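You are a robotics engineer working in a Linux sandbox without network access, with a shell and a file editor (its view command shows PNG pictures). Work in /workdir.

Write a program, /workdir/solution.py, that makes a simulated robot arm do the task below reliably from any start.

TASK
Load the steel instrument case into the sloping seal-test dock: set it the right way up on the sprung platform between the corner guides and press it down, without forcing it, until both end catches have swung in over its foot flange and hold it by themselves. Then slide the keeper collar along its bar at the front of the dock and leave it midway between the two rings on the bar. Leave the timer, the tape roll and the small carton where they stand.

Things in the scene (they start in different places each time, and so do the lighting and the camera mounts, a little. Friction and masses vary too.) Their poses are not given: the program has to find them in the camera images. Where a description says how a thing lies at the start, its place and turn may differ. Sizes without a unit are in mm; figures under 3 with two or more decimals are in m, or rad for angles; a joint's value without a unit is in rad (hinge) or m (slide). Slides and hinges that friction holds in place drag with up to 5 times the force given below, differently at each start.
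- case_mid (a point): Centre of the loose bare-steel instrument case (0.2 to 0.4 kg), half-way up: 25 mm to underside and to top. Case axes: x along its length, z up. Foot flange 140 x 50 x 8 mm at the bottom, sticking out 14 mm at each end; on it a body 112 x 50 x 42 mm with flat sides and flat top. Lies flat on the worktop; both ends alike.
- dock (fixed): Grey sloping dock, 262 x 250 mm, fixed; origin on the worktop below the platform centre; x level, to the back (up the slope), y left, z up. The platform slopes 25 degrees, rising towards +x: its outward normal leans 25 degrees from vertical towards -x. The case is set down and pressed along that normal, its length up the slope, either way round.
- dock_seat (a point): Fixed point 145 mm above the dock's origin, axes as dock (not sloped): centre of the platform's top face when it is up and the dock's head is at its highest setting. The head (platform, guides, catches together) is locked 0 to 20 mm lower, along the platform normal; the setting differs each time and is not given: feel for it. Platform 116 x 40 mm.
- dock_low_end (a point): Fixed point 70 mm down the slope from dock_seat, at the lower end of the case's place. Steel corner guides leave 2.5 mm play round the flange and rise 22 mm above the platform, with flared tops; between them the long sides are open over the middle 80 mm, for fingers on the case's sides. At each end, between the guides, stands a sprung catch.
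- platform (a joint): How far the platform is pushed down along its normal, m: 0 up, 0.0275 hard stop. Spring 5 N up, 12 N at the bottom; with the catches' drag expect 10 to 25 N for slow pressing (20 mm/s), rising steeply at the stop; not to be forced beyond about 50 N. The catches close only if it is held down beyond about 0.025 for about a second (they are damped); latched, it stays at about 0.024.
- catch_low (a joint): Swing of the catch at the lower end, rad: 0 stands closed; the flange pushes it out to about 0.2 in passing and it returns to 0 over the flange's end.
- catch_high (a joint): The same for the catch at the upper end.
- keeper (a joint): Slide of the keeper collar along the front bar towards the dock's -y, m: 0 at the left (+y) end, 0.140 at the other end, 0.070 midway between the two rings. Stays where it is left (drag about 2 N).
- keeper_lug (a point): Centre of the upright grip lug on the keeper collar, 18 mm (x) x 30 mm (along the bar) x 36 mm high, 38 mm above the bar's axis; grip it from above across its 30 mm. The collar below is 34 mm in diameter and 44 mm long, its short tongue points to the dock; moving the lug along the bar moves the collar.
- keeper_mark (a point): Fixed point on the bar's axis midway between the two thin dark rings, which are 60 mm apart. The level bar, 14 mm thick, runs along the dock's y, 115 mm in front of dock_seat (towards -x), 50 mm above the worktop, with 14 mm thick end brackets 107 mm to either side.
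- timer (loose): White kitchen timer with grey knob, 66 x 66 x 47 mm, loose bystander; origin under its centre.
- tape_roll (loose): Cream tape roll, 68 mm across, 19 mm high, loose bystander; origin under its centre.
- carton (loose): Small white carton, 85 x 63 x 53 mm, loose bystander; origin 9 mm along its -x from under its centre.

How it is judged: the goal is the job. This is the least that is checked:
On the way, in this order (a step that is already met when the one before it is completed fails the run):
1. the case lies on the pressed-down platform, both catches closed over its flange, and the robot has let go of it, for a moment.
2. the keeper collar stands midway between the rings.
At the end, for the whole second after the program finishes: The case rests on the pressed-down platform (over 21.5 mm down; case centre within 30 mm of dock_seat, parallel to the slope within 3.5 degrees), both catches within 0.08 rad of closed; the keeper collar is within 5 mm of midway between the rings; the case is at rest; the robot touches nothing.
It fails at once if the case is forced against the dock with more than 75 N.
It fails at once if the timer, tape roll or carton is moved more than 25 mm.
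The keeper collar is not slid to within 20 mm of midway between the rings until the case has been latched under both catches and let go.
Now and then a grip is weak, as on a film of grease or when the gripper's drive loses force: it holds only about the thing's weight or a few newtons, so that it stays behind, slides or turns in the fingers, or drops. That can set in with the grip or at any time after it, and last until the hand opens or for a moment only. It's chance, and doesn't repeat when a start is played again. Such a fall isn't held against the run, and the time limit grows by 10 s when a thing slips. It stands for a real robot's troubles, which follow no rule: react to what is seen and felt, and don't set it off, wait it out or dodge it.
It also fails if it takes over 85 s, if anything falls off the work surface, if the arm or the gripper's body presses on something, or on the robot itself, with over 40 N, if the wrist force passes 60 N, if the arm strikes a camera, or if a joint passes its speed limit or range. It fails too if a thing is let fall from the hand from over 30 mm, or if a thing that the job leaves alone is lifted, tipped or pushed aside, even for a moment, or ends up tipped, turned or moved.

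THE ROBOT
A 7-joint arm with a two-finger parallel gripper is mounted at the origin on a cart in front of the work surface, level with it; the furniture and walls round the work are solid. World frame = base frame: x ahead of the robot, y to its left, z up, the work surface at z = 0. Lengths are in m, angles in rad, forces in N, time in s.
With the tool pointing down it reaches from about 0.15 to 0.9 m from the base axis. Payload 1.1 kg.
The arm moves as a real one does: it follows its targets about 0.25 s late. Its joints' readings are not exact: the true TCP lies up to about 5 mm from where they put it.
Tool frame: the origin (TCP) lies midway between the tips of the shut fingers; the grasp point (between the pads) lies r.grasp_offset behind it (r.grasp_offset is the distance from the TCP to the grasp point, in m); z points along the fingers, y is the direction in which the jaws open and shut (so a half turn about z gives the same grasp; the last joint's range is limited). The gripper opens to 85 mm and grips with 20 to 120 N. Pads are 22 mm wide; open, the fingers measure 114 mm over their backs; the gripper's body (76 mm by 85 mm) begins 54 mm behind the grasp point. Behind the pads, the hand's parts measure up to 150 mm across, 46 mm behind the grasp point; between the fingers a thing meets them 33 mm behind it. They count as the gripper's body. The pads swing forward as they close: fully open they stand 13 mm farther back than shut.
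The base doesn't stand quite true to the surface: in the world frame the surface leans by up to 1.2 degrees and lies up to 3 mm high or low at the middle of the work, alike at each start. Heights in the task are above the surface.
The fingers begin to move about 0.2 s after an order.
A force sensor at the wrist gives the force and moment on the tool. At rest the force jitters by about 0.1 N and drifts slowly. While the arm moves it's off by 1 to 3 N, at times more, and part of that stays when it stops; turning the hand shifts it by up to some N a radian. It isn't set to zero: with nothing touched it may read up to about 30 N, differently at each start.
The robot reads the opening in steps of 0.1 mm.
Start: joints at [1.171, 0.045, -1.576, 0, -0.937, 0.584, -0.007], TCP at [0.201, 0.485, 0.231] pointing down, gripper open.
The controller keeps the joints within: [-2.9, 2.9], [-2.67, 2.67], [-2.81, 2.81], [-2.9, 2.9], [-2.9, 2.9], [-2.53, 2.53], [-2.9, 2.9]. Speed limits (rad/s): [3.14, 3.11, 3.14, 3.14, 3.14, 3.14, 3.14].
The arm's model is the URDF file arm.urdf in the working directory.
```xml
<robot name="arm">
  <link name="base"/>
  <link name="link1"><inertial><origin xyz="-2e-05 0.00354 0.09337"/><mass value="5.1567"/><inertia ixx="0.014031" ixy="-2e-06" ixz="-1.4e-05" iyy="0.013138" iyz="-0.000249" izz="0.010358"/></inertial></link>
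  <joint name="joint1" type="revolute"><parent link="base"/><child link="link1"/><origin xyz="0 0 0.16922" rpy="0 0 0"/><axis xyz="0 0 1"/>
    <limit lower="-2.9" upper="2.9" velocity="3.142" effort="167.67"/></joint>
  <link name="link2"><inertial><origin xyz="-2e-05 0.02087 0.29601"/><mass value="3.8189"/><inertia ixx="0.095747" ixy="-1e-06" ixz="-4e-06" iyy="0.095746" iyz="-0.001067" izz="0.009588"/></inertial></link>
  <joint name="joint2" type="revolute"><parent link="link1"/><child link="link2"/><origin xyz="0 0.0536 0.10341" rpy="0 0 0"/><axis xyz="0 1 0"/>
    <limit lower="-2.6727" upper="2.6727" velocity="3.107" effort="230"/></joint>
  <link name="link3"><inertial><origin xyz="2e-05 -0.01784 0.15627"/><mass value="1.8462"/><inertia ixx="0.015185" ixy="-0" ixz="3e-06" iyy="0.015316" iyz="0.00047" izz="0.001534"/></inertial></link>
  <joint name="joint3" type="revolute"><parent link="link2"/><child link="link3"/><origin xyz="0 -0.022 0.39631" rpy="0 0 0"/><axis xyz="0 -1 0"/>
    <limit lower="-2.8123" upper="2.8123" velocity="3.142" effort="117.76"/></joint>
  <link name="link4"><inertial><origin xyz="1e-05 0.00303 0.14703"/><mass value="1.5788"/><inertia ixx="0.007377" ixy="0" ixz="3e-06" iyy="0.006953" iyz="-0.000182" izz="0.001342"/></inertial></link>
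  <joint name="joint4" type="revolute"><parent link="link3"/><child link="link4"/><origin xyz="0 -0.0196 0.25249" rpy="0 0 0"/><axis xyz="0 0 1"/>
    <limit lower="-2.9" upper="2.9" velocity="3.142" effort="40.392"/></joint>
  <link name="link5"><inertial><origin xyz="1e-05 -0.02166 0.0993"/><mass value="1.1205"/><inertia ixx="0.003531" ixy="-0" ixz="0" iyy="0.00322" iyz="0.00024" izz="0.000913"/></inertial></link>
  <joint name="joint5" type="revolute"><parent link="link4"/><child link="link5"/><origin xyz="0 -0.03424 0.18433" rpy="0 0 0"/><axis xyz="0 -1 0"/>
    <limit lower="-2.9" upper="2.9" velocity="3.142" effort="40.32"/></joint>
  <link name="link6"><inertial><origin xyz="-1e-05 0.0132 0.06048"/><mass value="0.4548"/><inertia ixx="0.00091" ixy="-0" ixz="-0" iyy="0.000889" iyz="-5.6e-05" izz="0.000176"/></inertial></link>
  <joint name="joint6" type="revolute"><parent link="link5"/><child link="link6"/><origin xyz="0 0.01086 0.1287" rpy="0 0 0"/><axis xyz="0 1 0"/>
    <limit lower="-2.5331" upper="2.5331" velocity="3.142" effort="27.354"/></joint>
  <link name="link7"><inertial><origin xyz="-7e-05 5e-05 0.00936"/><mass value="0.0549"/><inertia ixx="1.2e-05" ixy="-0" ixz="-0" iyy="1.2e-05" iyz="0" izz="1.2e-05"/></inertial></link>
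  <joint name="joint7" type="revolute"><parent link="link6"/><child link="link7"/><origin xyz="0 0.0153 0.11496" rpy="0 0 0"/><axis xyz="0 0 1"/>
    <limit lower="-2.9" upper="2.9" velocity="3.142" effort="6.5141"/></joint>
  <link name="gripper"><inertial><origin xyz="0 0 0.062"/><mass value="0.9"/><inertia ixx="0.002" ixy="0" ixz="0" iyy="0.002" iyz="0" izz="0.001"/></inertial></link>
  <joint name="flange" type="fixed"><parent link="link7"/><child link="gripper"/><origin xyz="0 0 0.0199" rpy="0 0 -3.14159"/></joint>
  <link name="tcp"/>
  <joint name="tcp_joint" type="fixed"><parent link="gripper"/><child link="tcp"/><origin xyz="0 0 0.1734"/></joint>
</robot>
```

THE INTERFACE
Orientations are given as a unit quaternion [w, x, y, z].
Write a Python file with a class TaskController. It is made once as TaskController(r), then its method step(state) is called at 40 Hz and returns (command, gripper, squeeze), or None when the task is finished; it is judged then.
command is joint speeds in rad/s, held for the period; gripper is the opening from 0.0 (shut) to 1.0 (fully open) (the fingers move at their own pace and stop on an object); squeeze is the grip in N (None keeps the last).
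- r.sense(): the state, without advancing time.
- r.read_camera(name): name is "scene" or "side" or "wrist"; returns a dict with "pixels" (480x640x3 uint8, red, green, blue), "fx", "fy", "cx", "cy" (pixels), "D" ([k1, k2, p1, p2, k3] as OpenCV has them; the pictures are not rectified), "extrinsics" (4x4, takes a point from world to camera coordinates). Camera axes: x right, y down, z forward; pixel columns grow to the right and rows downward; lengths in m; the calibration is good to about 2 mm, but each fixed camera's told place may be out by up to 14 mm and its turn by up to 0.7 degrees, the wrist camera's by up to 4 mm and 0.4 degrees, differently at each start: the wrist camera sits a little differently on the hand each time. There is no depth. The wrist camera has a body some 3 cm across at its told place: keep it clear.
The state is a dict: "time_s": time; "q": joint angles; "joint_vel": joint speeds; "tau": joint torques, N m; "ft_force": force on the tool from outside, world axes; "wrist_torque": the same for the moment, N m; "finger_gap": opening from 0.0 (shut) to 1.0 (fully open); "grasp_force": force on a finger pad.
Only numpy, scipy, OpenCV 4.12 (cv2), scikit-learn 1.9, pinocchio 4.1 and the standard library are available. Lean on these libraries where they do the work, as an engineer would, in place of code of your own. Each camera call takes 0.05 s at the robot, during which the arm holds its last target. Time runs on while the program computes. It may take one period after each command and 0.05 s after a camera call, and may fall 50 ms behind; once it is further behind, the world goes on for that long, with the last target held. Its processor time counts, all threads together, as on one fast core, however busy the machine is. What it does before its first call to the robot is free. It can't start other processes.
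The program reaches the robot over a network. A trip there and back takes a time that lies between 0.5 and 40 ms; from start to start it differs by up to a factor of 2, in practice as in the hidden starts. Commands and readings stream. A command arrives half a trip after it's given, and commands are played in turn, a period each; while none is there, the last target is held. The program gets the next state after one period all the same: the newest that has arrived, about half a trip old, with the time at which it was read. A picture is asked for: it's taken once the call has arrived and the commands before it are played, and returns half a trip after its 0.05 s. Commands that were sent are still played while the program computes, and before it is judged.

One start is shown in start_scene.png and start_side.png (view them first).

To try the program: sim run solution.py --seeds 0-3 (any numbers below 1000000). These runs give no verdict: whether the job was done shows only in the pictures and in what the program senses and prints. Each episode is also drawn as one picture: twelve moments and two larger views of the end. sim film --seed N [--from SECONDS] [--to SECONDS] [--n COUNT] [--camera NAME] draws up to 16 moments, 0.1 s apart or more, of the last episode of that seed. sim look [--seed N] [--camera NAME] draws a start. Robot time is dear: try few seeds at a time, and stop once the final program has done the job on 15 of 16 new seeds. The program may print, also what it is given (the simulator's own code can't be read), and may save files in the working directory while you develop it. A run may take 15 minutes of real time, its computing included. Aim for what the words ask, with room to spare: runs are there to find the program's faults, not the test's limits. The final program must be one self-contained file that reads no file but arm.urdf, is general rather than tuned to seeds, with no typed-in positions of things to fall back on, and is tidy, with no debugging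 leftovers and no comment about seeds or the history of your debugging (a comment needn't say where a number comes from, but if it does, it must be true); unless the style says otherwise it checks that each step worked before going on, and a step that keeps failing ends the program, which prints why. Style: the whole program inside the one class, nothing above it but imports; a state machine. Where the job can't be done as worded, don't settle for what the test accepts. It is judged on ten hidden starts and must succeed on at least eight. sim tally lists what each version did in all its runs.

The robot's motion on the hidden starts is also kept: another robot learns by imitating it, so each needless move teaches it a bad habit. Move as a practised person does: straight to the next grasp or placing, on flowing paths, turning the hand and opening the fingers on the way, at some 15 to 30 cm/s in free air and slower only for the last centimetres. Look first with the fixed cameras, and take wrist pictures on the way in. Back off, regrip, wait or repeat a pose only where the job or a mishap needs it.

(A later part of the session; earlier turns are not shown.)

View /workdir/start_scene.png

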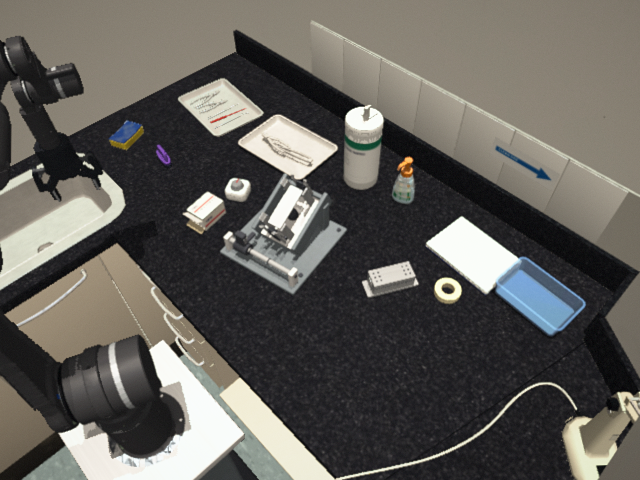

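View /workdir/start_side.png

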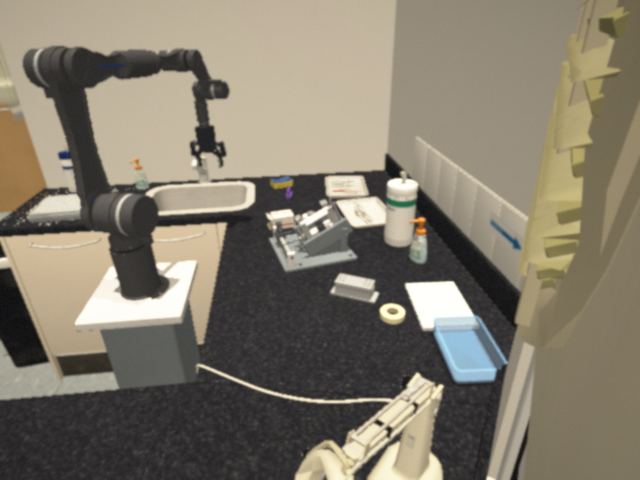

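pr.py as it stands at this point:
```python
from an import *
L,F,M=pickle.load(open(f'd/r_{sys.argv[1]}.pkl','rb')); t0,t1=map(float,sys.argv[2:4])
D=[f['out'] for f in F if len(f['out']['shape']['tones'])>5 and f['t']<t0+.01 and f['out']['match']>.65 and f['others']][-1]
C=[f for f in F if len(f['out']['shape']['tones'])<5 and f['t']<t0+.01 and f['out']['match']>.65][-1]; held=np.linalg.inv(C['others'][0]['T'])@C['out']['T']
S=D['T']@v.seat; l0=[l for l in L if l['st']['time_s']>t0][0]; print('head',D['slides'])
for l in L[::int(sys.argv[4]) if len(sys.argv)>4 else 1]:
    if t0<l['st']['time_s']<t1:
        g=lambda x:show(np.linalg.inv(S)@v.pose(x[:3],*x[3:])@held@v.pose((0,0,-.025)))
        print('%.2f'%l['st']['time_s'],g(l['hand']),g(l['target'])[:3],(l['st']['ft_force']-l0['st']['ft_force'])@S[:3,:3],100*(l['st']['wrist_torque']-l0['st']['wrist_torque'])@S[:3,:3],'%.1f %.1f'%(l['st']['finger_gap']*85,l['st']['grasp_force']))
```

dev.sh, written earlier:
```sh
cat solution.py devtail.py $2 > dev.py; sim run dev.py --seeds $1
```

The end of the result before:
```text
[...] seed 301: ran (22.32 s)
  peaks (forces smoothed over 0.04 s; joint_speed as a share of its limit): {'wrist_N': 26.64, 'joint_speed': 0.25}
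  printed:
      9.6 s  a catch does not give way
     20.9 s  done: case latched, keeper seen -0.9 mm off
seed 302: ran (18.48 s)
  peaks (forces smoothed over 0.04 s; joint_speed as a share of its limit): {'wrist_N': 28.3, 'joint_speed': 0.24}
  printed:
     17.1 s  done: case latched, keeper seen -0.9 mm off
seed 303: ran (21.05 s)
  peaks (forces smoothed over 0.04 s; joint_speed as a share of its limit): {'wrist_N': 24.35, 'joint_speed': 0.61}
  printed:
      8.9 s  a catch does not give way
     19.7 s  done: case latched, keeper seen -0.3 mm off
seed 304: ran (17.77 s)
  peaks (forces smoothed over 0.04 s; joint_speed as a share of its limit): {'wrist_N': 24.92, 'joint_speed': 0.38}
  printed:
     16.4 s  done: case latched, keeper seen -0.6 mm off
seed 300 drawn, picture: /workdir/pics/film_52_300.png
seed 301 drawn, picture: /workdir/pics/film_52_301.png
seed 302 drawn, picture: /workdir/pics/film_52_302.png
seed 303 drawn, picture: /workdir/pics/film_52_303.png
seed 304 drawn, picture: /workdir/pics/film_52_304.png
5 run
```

```bash
cd /workdir && bash dev.sh 301-301 | tee o.txt; n=$(grep -o 'log [0-9]*' o.txt | cut -d' ' -f2); python pr.py $n 8.8 10.0 2 | cut -c1-110; bash dev.sh 303-303 | tee o.txt; n=$(grep -o 'log [0-9]*' o.txt | cut -d' ' -f2); python pr.py $n 8.1 9.3 2 | cut -c1-110
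```

View /workdir/pics/film_52_303.png

```text
seed 301: ran (22.32 s)
  peaks (forces smoothed over 0.04 s; joint_speed as a share of its limit): {'wrist_N': 26.64, 'joint_speed': 0.25}
  printed:
    head -5.8 keeper 55.3 dock [ 0.559  0.136  0.005  0.679 -0.003  0.02 ]
      9.6 s  a catch does not give way
    head -5.7 keeper 55.3 dock [ 0.559  0.136  0.005  0.679 -0.004  0.02 ]
     20.9 s  done: case latched, keeper seen -0.9 mm off
    log 180535
seed 301 drawn, picture: /workdir/pics/film_53_301.png
1 run
head [-0.   0.1]
8.82 [ 0.1 -0.6 14.4  0.1 -0.  -0.1] [-0.5  0.5  3.1] [0. 0. 0.] [0. 0. 0.] 48.9 75.0
8.87 [-0.  -0.7 12.6  0.1 -0.  -0.1] [-0.5  0.5  1.1] [-0.   0.2 -0. ] [-0.1  0.  -0.2] 48.9 75.0
8.92 [-0.2 -0.7 10.7  0.1  0.  -0.2] [-0.5  0.5 -0.9] [ 0.  -0.2 -0.4] [ 0.3 -0.6 -0.1] 48.9 75.0
8.97 [-0.4 -0.7  8.7  0.1  0.  -0.2] [-0.5  0.5 -2.9] [-0.  -0.1  0.1] [0.6 0.2 0.6] 48.9 75.0
9.02 [-0.5 -0.7  6.8  0.1  0.  -0.2] [-0.5  0.5 -4.9] [-0.1  0.1 -0.2] [-0.   2.2  0.6] 48.9 75.0
9.07 [-0.4 -0.5  4.7  0.1  0.  -0.1] [-0.5  0.5 -6.9] [-0.3  0.7 -0.2] [0.8 0.1 1. ] 48.9 75.0
9.12 [-0.2 -0.3  2.7  0.  -0.  -0.1] [-0.5  0.5 -8.9] [-0.1  0.5  0.1] [ 1.2  0.  -0.2] 48.9 75.0
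9.17 [-0.2 -0.2  0.7 -0.  -0.  -0.1] [ -0.5   0.5 -10.9] [0.  0.3 0.3] [ 0.3 -0.   0.2] 48.9 75.0
9.22 [-0.1 -0.1 -1.3  0.  -0.  -0.1] [ -0.5   0.5 -12.9] [-0.4  0.1  0.1] [1.  0.4 0.2] 48.9 75.0
9.27 [-0.  -0.  -3.3  0.  -0.  -0.1] [ -0.5   0.5 -14.9] [-0.1  0.3  0.2] [ 0.6 -0.7  0.6] 48.9 75.0
9.32 [-0.   0.  -5.2  0.  -0.  -0.1] [ -0.5   0.5 -16.9] [-1.5  0.4  5.3] [ 8.  -0.2 -0.2] 48.9 75.5
9.37 [ 0.   0.  -7.   0.  -0.  -0.1] [ -0.5   0.5 -18.9] [-1.5  0.6  6.3] [13.4  2.3  2.5] 48.9 75.5
9.42 [ 0.3 -0.2 -8.7  0.  -0.1 -0.1] [ -0.5   0.5 -19.9] [-2.7  0.3  9.3] [14.5 23.5  2.3] 48.9 75.9
9.47 [ -0.1  -0.1 -10.4   0.    0.   -0. ] [ -0.5   0.5 -14.4] [-7.1 -0.6 15.7] [-0.8 72.2 -3.7] 48.9 76.5
9.52 [ -1.    0.3 -12.1   0.    0.1   0. ] [ -0.6   0.5 -16.1] [-10.   -0.4  19.3] [ -1.2 107.   -4.1] 48.9 76
9.57 [ -1.9   0.6 -13.8   0.    0.2   0.1] [ -0.8   0.5 -13. ] [-11.7  -0.6  21.7] [ -5.8 130.1  -6.3] 48.9 77
9.62 [ -2.6   0.7 -14.6  -0.    0.3   0.1] [ -1.    0.5 -13. ] [-11.8  -0.1  20.3] [  1.  122.9  -4.4] 48.9 77
9.67 [ -2.8   0.8 -14.9  -0.    0.3   0.1] [ -0.    0.  -13.8] [-12.   -0.5  18.3] [  0.2 139.9  -2.8] 48.7 10
9.72 [ -2.9   0.9 -15.   -0.    0.3   0.2] [ -0.    0.  -11.6] [-8.7 -1.1 13.6] [-17.9 109.8  -8. ] 48.7 103.5
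9.77 [ -2.9   0.9 -15.   -0.    0.3   0.1] [-0.   0.  -9.2] [-8.5 -0.6 13.3] [ -5.3 108.5 -10.4] 48.7 103.4
9.82 [ -2.9   0.9 -15.   -0.    0.3   0.1] [-0.   0.  -6.7] [-8.6 -0.5 13.2] [ -6.2 108.3  -9.8] 48.7 103.5
9.87 [ -2.9   0.9 -15.   -0.    0.3   0.1] [-0.  0. -4.] [-8.6 -0.5 13.4] [ -6.5 109.4  -5.4] 48.7 103.5
9.92 [ -3.    0.9 -15.   -0.1   0.3   0.2] [-0.1  0.  -1.2] [-7.1  0.4 11.3] [14.4 76.4  6.1] 48.7 103.3
9.97 [ -3.    1.  -14.5  -0.2   0.5   0.2] [-0.1  0.   1.7] [-5.3  0.   8.3] [ 7.4 42.7  7.9] 48.7 103.1
seed 303: ran (21.02 s, 0.07 s of it while the program computed)
  peaks (forces smoothed over 0.04 s; joint_speed as a share of its limit): {'wrist_N': 24.35, 'joint_speed': 0.61}
  printed:
    head -8.6 keeper 61.5 dock [ 0.583 -0.016  0.005 -0.597 -0.002  0.016]
      9.0 s  a catch does not give way
    head -8.6 keeper 61.2 dock [ 0.582 -0.017  0.004 -0.595  0.002  0.016]
     19.6 s  done: case latched, keeper seen -0.3 mm off
    log 185861
seed 303 drawn, picture: /workdir/pics/film_54_303.png
1 run
head [-0.   0.1]
8.12 [ 1.7  0.1 17.8 -0.  -0.4 -0.2] [-0.9 -1.   6.9] [0. 0. 0.] [0. 0. 0.] 49.0 74.4
8.17 [ 1.9 -0.6 16.1  0.  -0.4 -0.2] [-0.9 -1.   4.9] [ 0.5 -0.   0.2] [-2.8 -2.6  0.7] 49.0 74.4
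8.22 [ 1.6 -0.8 14.2  0.  -0.3 -0.1] [-0.9 -1.   2.9] [0.1 0.1 0.3] [-0.6 -1.  -1. ] 49.0 74.4
8.27 [ 1.2 -0.9 12.3 -0.  -0.3 -0.1] [-0.9 -1.   0.9] [0.5 0.6 0.4] [-0.  -0.5 -0.6] 49.0 74.4
8.32 [ 0.8 -0.8 10.3 -0.  -0.2 -0. ] [-0.9 -1.  -1.1] [0.2 0.1 0.1] [-0.3 -0.2  0.4] 49.0 74.4
8.37 [ 0.5 -0.8  8.3 -0.  -0.2 -0. ] [-0.9 -1.  -3.1] [ 0.4  0.3 -0. ] [-1.4 -0.6  0.8] 49.0 74.4
8.42 [ 0.3 -0.9  6.2 -0.  -0.1 -0. ] [-0.9 -1.  -5.1] [0.6 0.5 0.2] [ 0.1 -0.4  0.5] 49.0 74.4
8.47 [ 0.2 -0.8  4.2 -0.  -0.1  0. ] [-0.9 -1.  -7.1] [0.  0.1 0. ] [ 0.  -1.8 -0.2] 49.0 74.4
8.52 [ 0.  -0.7  2.2 -0.  -0.1  0. ] [-0.9 -1.  -9.1] [0.7 0.  0.2] [-0.5 -0.6 -0.1] 49.0 74.4
8.57 [-0.1 -0.6  0.2 -0.  -0.1  0. ] [ -0.9  -1.  -11.1] [ 0.1 -0.  -0.2] [ 0.6 -1.7 -0.4] 49.0 74.4
8.62 [-0.2 -0.5 -1.8 -0.  -0.1  0. ] [ -0.9  -1.  -13.1] [-0.2  0.2  0.4] [-0.8 -0.6 -0.3] 49.0 74.4
8.67 [-0.4 -0.4 -3.8 -0.  -0.   0.1] [ -0.9  -1.  -15.1] [-0.5  0.4  0.3] [-0.5 -1.5 -0.5] 49.0 74.4
8.72 [-0.5 -0.3 -5.7 -0.  -0.   0.1] [ -0.9  -1.  -17.1] [ 0.5 -0.5  5.1] [-23.3  13.1   3.3] 49.0 75.1
8.77 [-0.6 -0.2 -7.4 -0.   0.   0.1] [ -0.9  -1.  -18.6] [-3.4  0.8 10.8] [-4.8 68.5  0. ] 49.0 75.4
8.82 [-1.3 -0.5 -9.  -0.   0.1  0. ] [ -1.  -1. -13.] [-7.2  0.7 14.8] [ -0.8 126.1   1.9] 49.0 75.9
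8.87 [ -2.2  -0.8 -10.8  -0.    0.2  -0.1] [ -1.1  -1.  -14.8] [-10.5   0.5  17.5] [ -3.4 159.5   2.6] 49.0 76
8.92 [ -2.7  -1.  -12.4   0.    0.3  -0.1] [ -1.2  -1.  -11.7] [-8.6 -1.3 23. ] [-45.9 113.4   6.9] 49.0 77.0
8.97 [ -2.8  -1.  -12.9   0.    0.3  -0.1] [ -1.3  -1.  -11.7] [-9.  -1.4 25.1] [-43.8 113.9  13.3] 49.0 77.2
9.02 [ -2.7  -0.9 -13.    0.    0.3  -0.1] [ -0.  -0. -12.] [-5.7 -1.  16.8] [-31.5  84.4  23.5] 48.7 102.6
9.07 [ -2.8  -0.9 -13.    0.    0.3  -0.1] [ -0.   0. -10.] [-7.8 -2.2 19.8] [-61.7 116.   24.9] 48.7 102.8
9.12 [ -2.8  -0.9 -13.    0.    0.3  -0.1] [-0.   0.  -7.9] [-8.1 -2.3 20.3] [-63.6 117.5  25.1] 48.7 102.9
9.17 [ -2.8  -0.9 -13.    0.    0.3  -0.1] [-0.  -0.  -5.6] [-7.8 -2.1 20.1] [-61.2 118.   22.6] 48.7 102.9
9.22 [ -2.7  -0.9 -12.9   0.    0.3  -0.1] [-0.  -0.  -3.1] [-7.2 -2.4 19.4] [-68.  104.4   6.4] 48.7 103.3
9.27 [ -2.8  -0.8 -12.9   0.1   0.3  -0.1] [-0.1  0.  -0.5] [-4.4 -1.8 10.6] [-55.4  38.9 -12.9] 48.7 102.6
```

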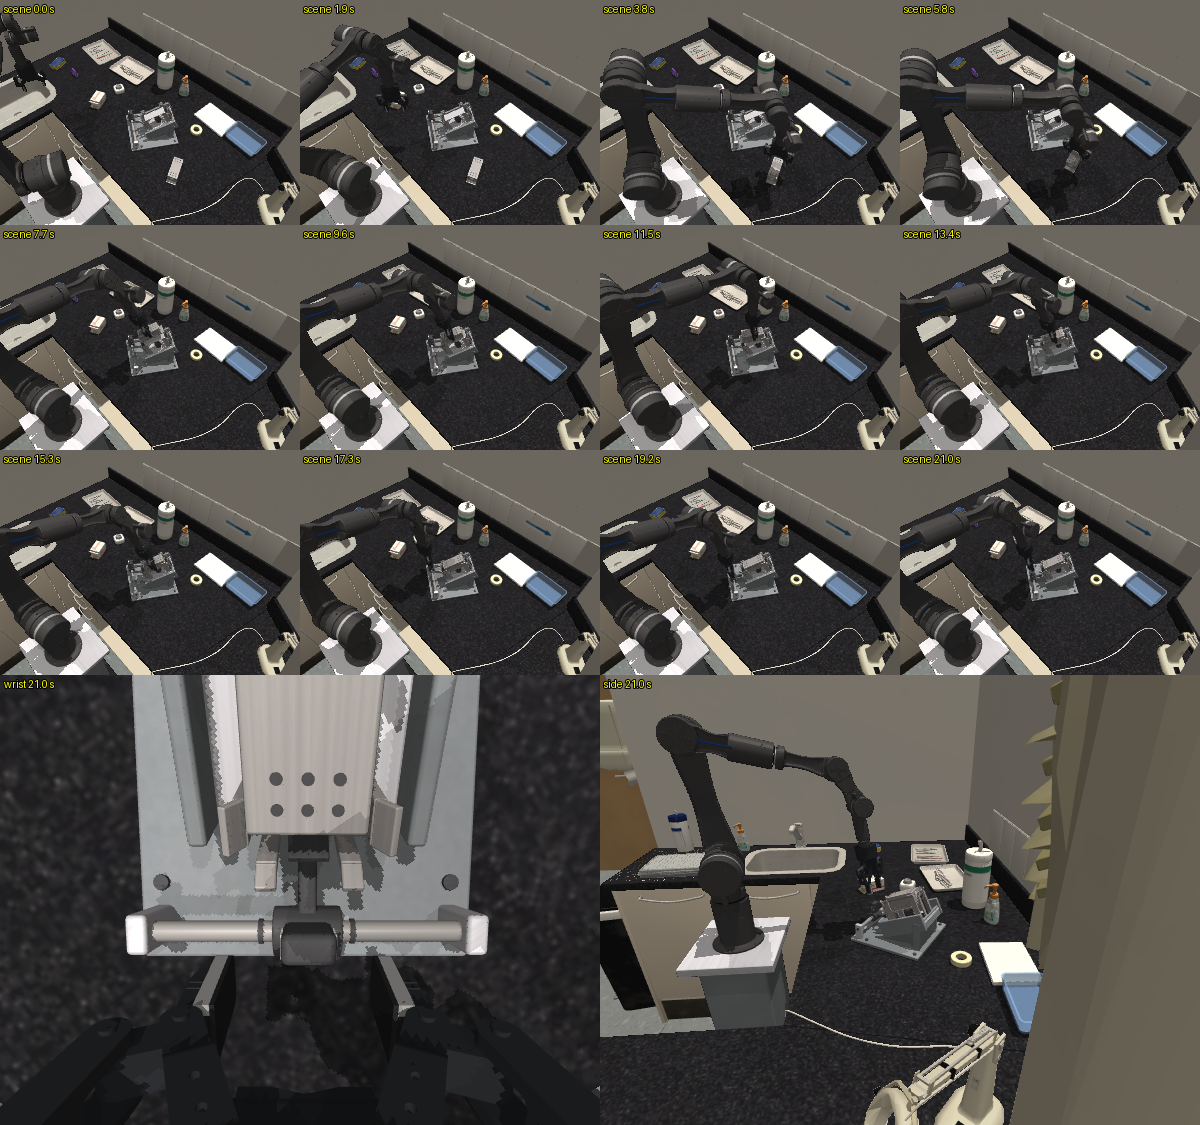

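```bash
cd /workdir && sim run solution.py --seeds 305-310 | grep -v drawn
```

```text
seed 305: ran (18.0 s)
  peaks (forces smoothed over 0.04 s; joint_speed as a share of its limit): {'wrist_N': 28.57, 'joint_speed': 0.21}
  printed:
     16.6 s  done: case latched, keeper seen -1.5 mm off
seed 306: ran (21.17 s)
  peaks (forces smoothed over 0.04 s; joint_speed as a share of its limit): {'wrist_N': 24.79, 'joint_speed': 0.26}
  printed:
      8.5 s  a catch does not give way
     19.8 s  done: case latched, keeper seen -0.9 mm off
seed 307: ran (22.67 s)
  peaks (forces smoothed over 0.04 s; joint_speed as a share of its limit): {'wrist_N': 23.33, 'joint_speed': 0.37}
  printed:
     10.4 s  a catch does not give way
     21.3 s  done: case latched, keeper seen +0.0 mm off
seed 308: ran (23.2 s)
  peaks (forces smoothed over 0.04 s; joint_speed as a share of its limit): {'wrist_N': 24.47, 'joint_speed': 0.21}
  printed:
     12.2 s  the case slides up between the fingers
     21.8 s  done: case latched, keeper seen -0.9 mm off
seed 309: ran (17.51 s)
  peaks (forces smoothed over 0.04 s; joint_speed as a share of its limit): {'wrist_N': 27.07, 'joint_speed': 0.42}
  printed:
     16.1 s  done: case latched, keeper seen +0.0 mm off
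seed 310: ran (18.28 s)
  peaks (forces smoothed over 0.04 s; joint_speed as a share of its limit): {'wrist_N': 25.19, 'joint_speed': 0.23}
  printed:
     16.9 s  done: case latched, keeper seen -0.9 mm off
6 run
```

```bash
cd /workdir && bash dev.sh 306-306 > o.txt; grep -E "head|catch" o.txt; n=$(grep -o 'log [0-9]*' o.txt | cut -d' ' -f2); python pr.py $n 8.05 8.8 2 | cut -c1-110; bash dev.sh 307-307 > o.txt; grep -E "head|catch" o.txt; n=$(grep -o 'log [0-9]*' o.txt | cut -d' ' -f2); python pr.py $n 9.8 10.7 2 | cut -c1-110
```

```text
    head -5.8 keeper 63.3 dock [ 0.587  0.137  0.005  0.312 -0.001  0.013]
      8.5 s  a catch does not give way
    head -5.8 keeper 63.3 dock [ 0.587  0.137  0.005  0.311 -0.002  0.014]
head [-0.   0.1]
8.10 [-0.1  0.6 -2.4  0.  -0.1 -0. ] [ -1.    0.9 -14. ] [0.  0.2 0. ] [-0.6  1.  -1.1] 48.9 74.7
8.15 [-0.2  0.6 -4.4  0.  -0.1 -0. ] [ -1.    0.9 -16. ] [0.6 0.3 0.5] [ 0.7  0.3 -1.9] 48.9 74.7
8.20 [-0.2  0.6 -6.3  0.  -0.1 -0. ] [ -1.    0.9 -18. ] [-0.   1.1  5.9] [14.3  2.3 -1.6] 48.9 75.3
8.25 [-0.5  0.6 -8.   0.  -0.  -0. ] [ -1.    0.9 -19.5] [-2.8  0.3 12.1] [ 2.3 36.5 -2.6] 48.9 75.8
8.30 [-1.3  0.6 -9.7  0.   0.1 -0. ] [ -1.    0.9 -13.7] [-5.3  0.3 15.4] [ 6.1 59.2 -4.8] 48.9 76.2
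8.35 [ -2.2   0.7 -11.4   0.    0.3   0. ] [ -1.1   0.9 -15.4] [-7.9  0.2 18.8] [ 5.9 86.6 -4.2] 48.9 76.6
8.40 [ -3.2   0.8 -13.1  -0.    0.4   0. ] [ -1.2   0.9 -13.1] [-9.6 -0.2 20. ] [ 7.1 72.6 -4.6] 48.9 76.8
8.45 [ -3.2   0.8 -13.9  -0.    0.4   0. ] [ -1.3   0.9 -13.1] [-9.4  0.7 25.9] [22.3 78.1 -5.2] 48.9 77.4
8.50 [ -3.2   0.8 -14.   -0.    0.4   0. ] [ -0.   0. -14.] [-9.5  0.6 24. ] [18.4 82.6 -6.6] 48.9 77.5
8.55 [ -3.1   0.8 -14.1  -0.    0.4   0. ] [ -0.   0. -12.] [-7.2  0.9 13.7] [22.7 69.8 -7.2] 48.7 101.5
8.60 [ -3.1   0.7 -14.1  -0.    0.4   0. ] [-0.   0.  -9.9] [-6.1  1.4 16.1] [34.3 64.1 -7.8] 48.7 101.3
8.65 [ -3.1   0.7 -14.2  -0.    0.4   0. ] [-0.   0.  -7.6] [-5.9  1.3 15.3] [32.6 62.1 -7.8] 48.7 101.4
8.70 [ -3.1   0.8 -14.2  -0.    0.4   0. ] [-0.   0.  -5.1] [-6.   1.4 15.2] [32.8 62.1 -6.6] 48.7 101.4
8.75 [ -3.1   0.7 -14.1  -0.    0.4   0. ] [-0.   0.  -2.5] [-5.8  1.4 15.2] [32.9 60.6 -7. ] 48.7 101.4
    head -5.8 keeper 44.9 dock [ 0.56   0.199  0.007  0.749 -0.008  0.012]
     10.4 s  a catch does not give way
    head -5.9 keeper 45.0 dock [ 0.559  0.199  0.007  0.749 -0.009  0.012]
head [-0.  0.]
9.84 [ 1.5  1.   4.7 -0.  -0.1  0. ] [ 0.5  1.  -7. ] [-0.3  0.1  0.1] [ 0.4  1.  -1.3] 48.9 75.5
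9.89 [ 1.4  0.9  2.7 -0.  -0.1 -0. ] [ 0.5  1.  -9. ] [-0.8  0.   0.2] [-0.8  1.1  0.6] 48.9 75.5
9.94 [ 1.3  0.8  0.7 -0.  -0.1 -0. ] [  0.5   1.  -11. ] [-0.7 -0.3 -0.1] [ 1.1  1.  -0.4] 48.9 75.5
9.99 [ 1.2  0.7 -1.3 -0.  -0.1 -0. ] [  0.5   1.  -13. ] [-0.3 -0.4 -0.1] [-0.  -0.1 -0.6] 48.9 75.5
10.04 [ 1.   0.6 -3.3 -0.  -0.  -0. ] [  0.5   1.  -15. ] [-1.4 -0.5  1.3] [-1.9 14.9 -0.5] 48.9 75.4
10.09 [ 0.7  0.7 -5.3 -0.   0.  -0. ] [  0.5   1.  -17. ] [-1.6  0.3  5.4] [18.1  2.   0.2] 48.9 76.2
10.14 [ 0.7  0.5 -7.  -0.   0.  -0. ] [  0.5   1.  -18.5] [-2.2  0.5  6.3] [22.8 12.4  0.6] 48.9 76.2
10.19 [ 1.   0.2 -8.8  0.  -0.  -0.1] [  0.5   1.  -19.5] [-1.5  1.   7.2] [25.2  8.4 -0.1] 48.9 76.1
10.24 [  1.    0.  -10.5   0.1   0.   -0.1] [  0.5   1.  -20.5] [-4.9  0.3 14.2] [ 9.7 57.7 -1.7] 48.9 76.8
10.29 [  0.2   0.2 -12.1   0.1   0.1  -0.1] [  0.4   1.  -16.1] [-8.6 -0.9 18.8] [ -2.8 100.2  -3.8] 48.9 77.4
10.34 [ -0.6   0.5 -13.7   0.1   0.2   0. ] [  0.3   1.  -13.7] [-10.8  -0.5  21.6] [ -2.5 126.   -4.8] 48.9 7
10.39 [ -1.4   0.7 -14.8   0.    0.3   0.1] [  0.1   1.  -13.7] [-11.6  -0.7  21.9] [ -2.3 125.7  -4.7] 48.9 7
10.44 [ -1.8   0.7 -15.3   0.    0.3   0.1] [ -0.   -0.  -15.3] [-11.5  -0.7  20.6] [ -1.3 119.5  -4.3] 48.9 7
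10.49 [ -2.1   0.8 -15.4   0.    0.4   0.1] [ -0.   0. -13.] [-10.7  -1.3  13.9] [-18.5 142.8  -3.8] 48.6 103.
10.54 [ -2.4   0.9 -15.6   0.    0.4   0.1] [ -0.   -0.  -10.5] [-9.6 -1.8 14.3] [-33.  120.5 -10.5] 48.6 102.
10.59 [ -2.3   0.9 -15.6   0.    0.4   0.1] [-0.  -0.  -7.9] [-9.6 -1.7 14.1] [-27.9 122.3  -9.6] 48.6 102.9
10.64 [ -2.3   0.9 -15.6   0.    0.4   0.1] [-0.  -0.  -5.1] [-9.7 -1.7 14.2] [-27.9 122.9  -9.9] 48.6 102.9
10.69 [ -2.4   0.9 -15.6   0.    0.4   0.1] [-0.  -0.  -2.2] [-8.1  0.2 13.2] [10.1 98.9 -4.1] 48.6 102.9
```

```bash
cd /workdir && sim run solution.py --seeds 311-315 | grep -v drawn; sim tally; ls -t pics | head -20
```

```text
seed 311: ran (17.62 s)
  peaks (forces smoothed over 0.04 s; joint_speed as a share of its limit): {'wrist_N': 35.03, 'joint_speed': 0.37}
  printed:
     16.2 s  done: case latched, keeper seen +0.0 mm off
seed 312: ran (18.13 s)
  peaks (forces smoothed over 0.04 s; joint_speed as a share of its limit): {'wrist_N': 30.69, 'joint_speed': 0.21}
  printed:
     16.8 s  done: case latched, keeper seen -0.3 mm off
seed 313: ran (17.28 s)
  peaks (forces smoothed over 0.04 s; joint_speed as a share of its limit): {'wrist_N': 24.21, 'joint_speed': 0.52}
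  printed:
     15.9 s  done: case latched, keeper seen -0.3 mm off
seed 314: ran (19.93 s)
  peaks (forces smoothed over 0.04 s; joint_speed as a share of its limit): {'wrist_N': 28.93, 'joint_speed': 0.35}
  printed:
     18.6 s  done: case latched, keeper felt +1.7 mm off
seed 315: ran (17.61 s)
  peaks (forces smoothed over 0.04 s; joint_speed as a share of its limit): {'wrist_N': 25.02, 'joint_speed': 0.22}
  printed:
     16.2 s  done: case latched, keeper seen +0.0 mm off
5 run
versions 1-12: 20 runs
version 13, dev.py: 1 runs, on seeds 13; peak wrist force 28 N, highest fall 0 mm, largest shift of a thing to be left alone 0 mm
version 14, dev.py: 1 runs, on seeds 14; peak wrist force 32 N, highest fall 34 mm, largest shift of a thing to be left alone 0 mm
version 15, dev.py: 1 runs, on seeds 15; peak wrist force 22 N, highest fall 3 mm, largest shift of a thing to be left alone 0 mm
version 16, dev.py: 1 runs, on seeds 15; peak wrist force 30 N, highest fall 3 mm, largest shift of a thing to be left alone 0 mm
version 17, dev.py: 3 runs, on seeds 2,15,107; peak wrist force 62 N, highest fall 0 mm, largest shift of a thing to be left alone 0 mm
version 18, solution.py: 8 runs, on seeds 100-107; peak wrist force 62 N, highest fall 0 mm, largest shift of a thing to be left alone 0 mm
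version 19, dev.py: 2 runs, on seeds 2,107; peak wrist force 43 N, highest fall 0 mm, largest shift of a thing to be left alone 0 mm
version 20, dev.py: 2 runs, on seeds 2,204; peak wrist force 32 N, highest fall 0 mm, largest shift of a thing to be left alone 0 mm
version 21, dev.py: 1 runs, on seeds 107; peak wrist force 35 N, highest fall 1 mm, largest shift of a thing to be left alone 0 mm
version 22, solution.py: 6 runs, on seeds 200-205; peak wrist force 32 N, highest fall 0 mm, largest shift of a thing to be left alone 0 mm
version 23, solution.py as it stands: 17 runs, on seeds 204,300-315; peak wrist force 35 N, highest fall 0 mm, largest shift of a thing to be left alone 0 mm
version 24, dev.py: 4 runs, on seeds 301,303,306-307; peak wrist force 27 N, highest fall 0 mm, largest shift of a thing to be left alone 0 mm
film_67_315.png
film_67_314.png
film_67_313.png
film_67_312.png
film_67_311.png
film_62_307.png
film_61_306.png
film_60_310.png
film_60_309.png
film_60_308.png
film_60_307.png
film_60_306.png
film_60_305.png
film_54_303.png
film_53_301.png
film_52_304.png
film_52_303.png
film_52_302.png
film_52_301.png
film_52_300.png
```

```bash
cd /workdir && python - <<'E'
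import cv2,numpy as np
fs=[f'pics/film_{52 if s<305 else 60 if s<311 else 67}_{s}.png' for s in range(300,316)]
T=[]
for f in fs:
    im=cv2.imread(f)[675:1025,100:500].copy(); cv2.putText(im,f[-7:-4],(5,345),0,.7,(0,255,255),2); T.append(im)
cv2.imwrite('m.png',np.vstack([np.hstack(T[i:i+4]) for i in range(0,16,4)]))
E
```

View /workdir/m.png

View /workdir/pics/film_67_314.png

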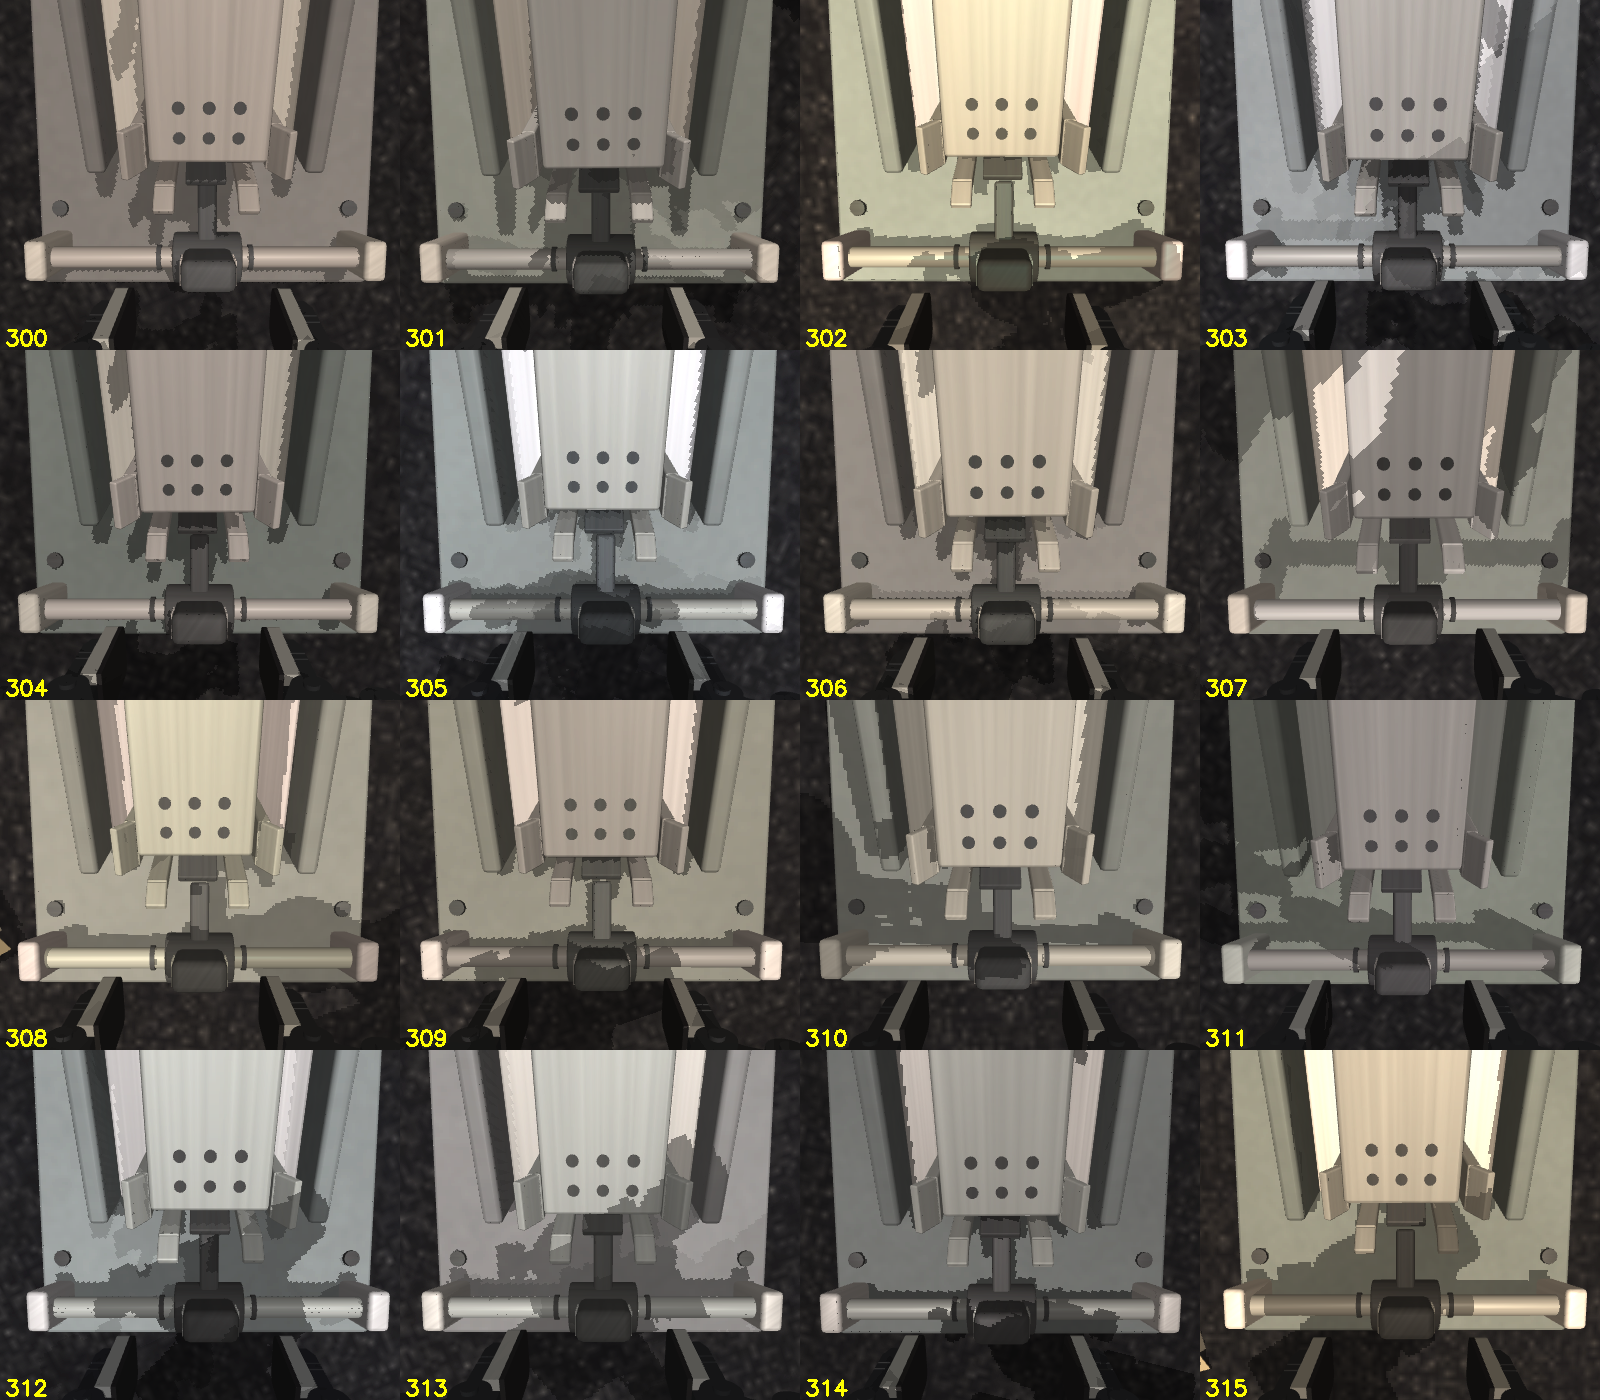

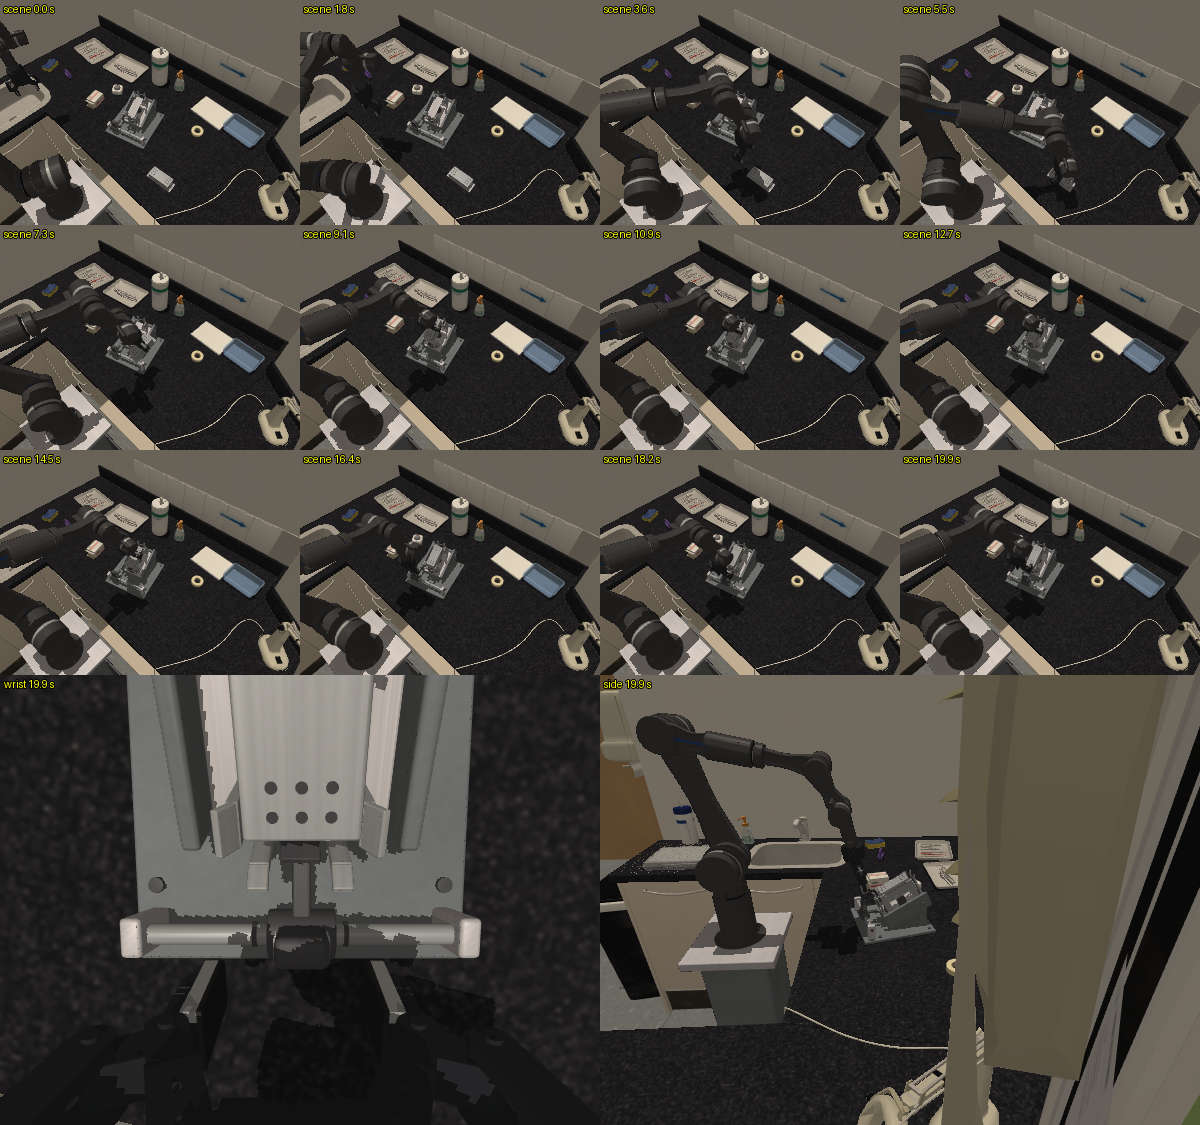

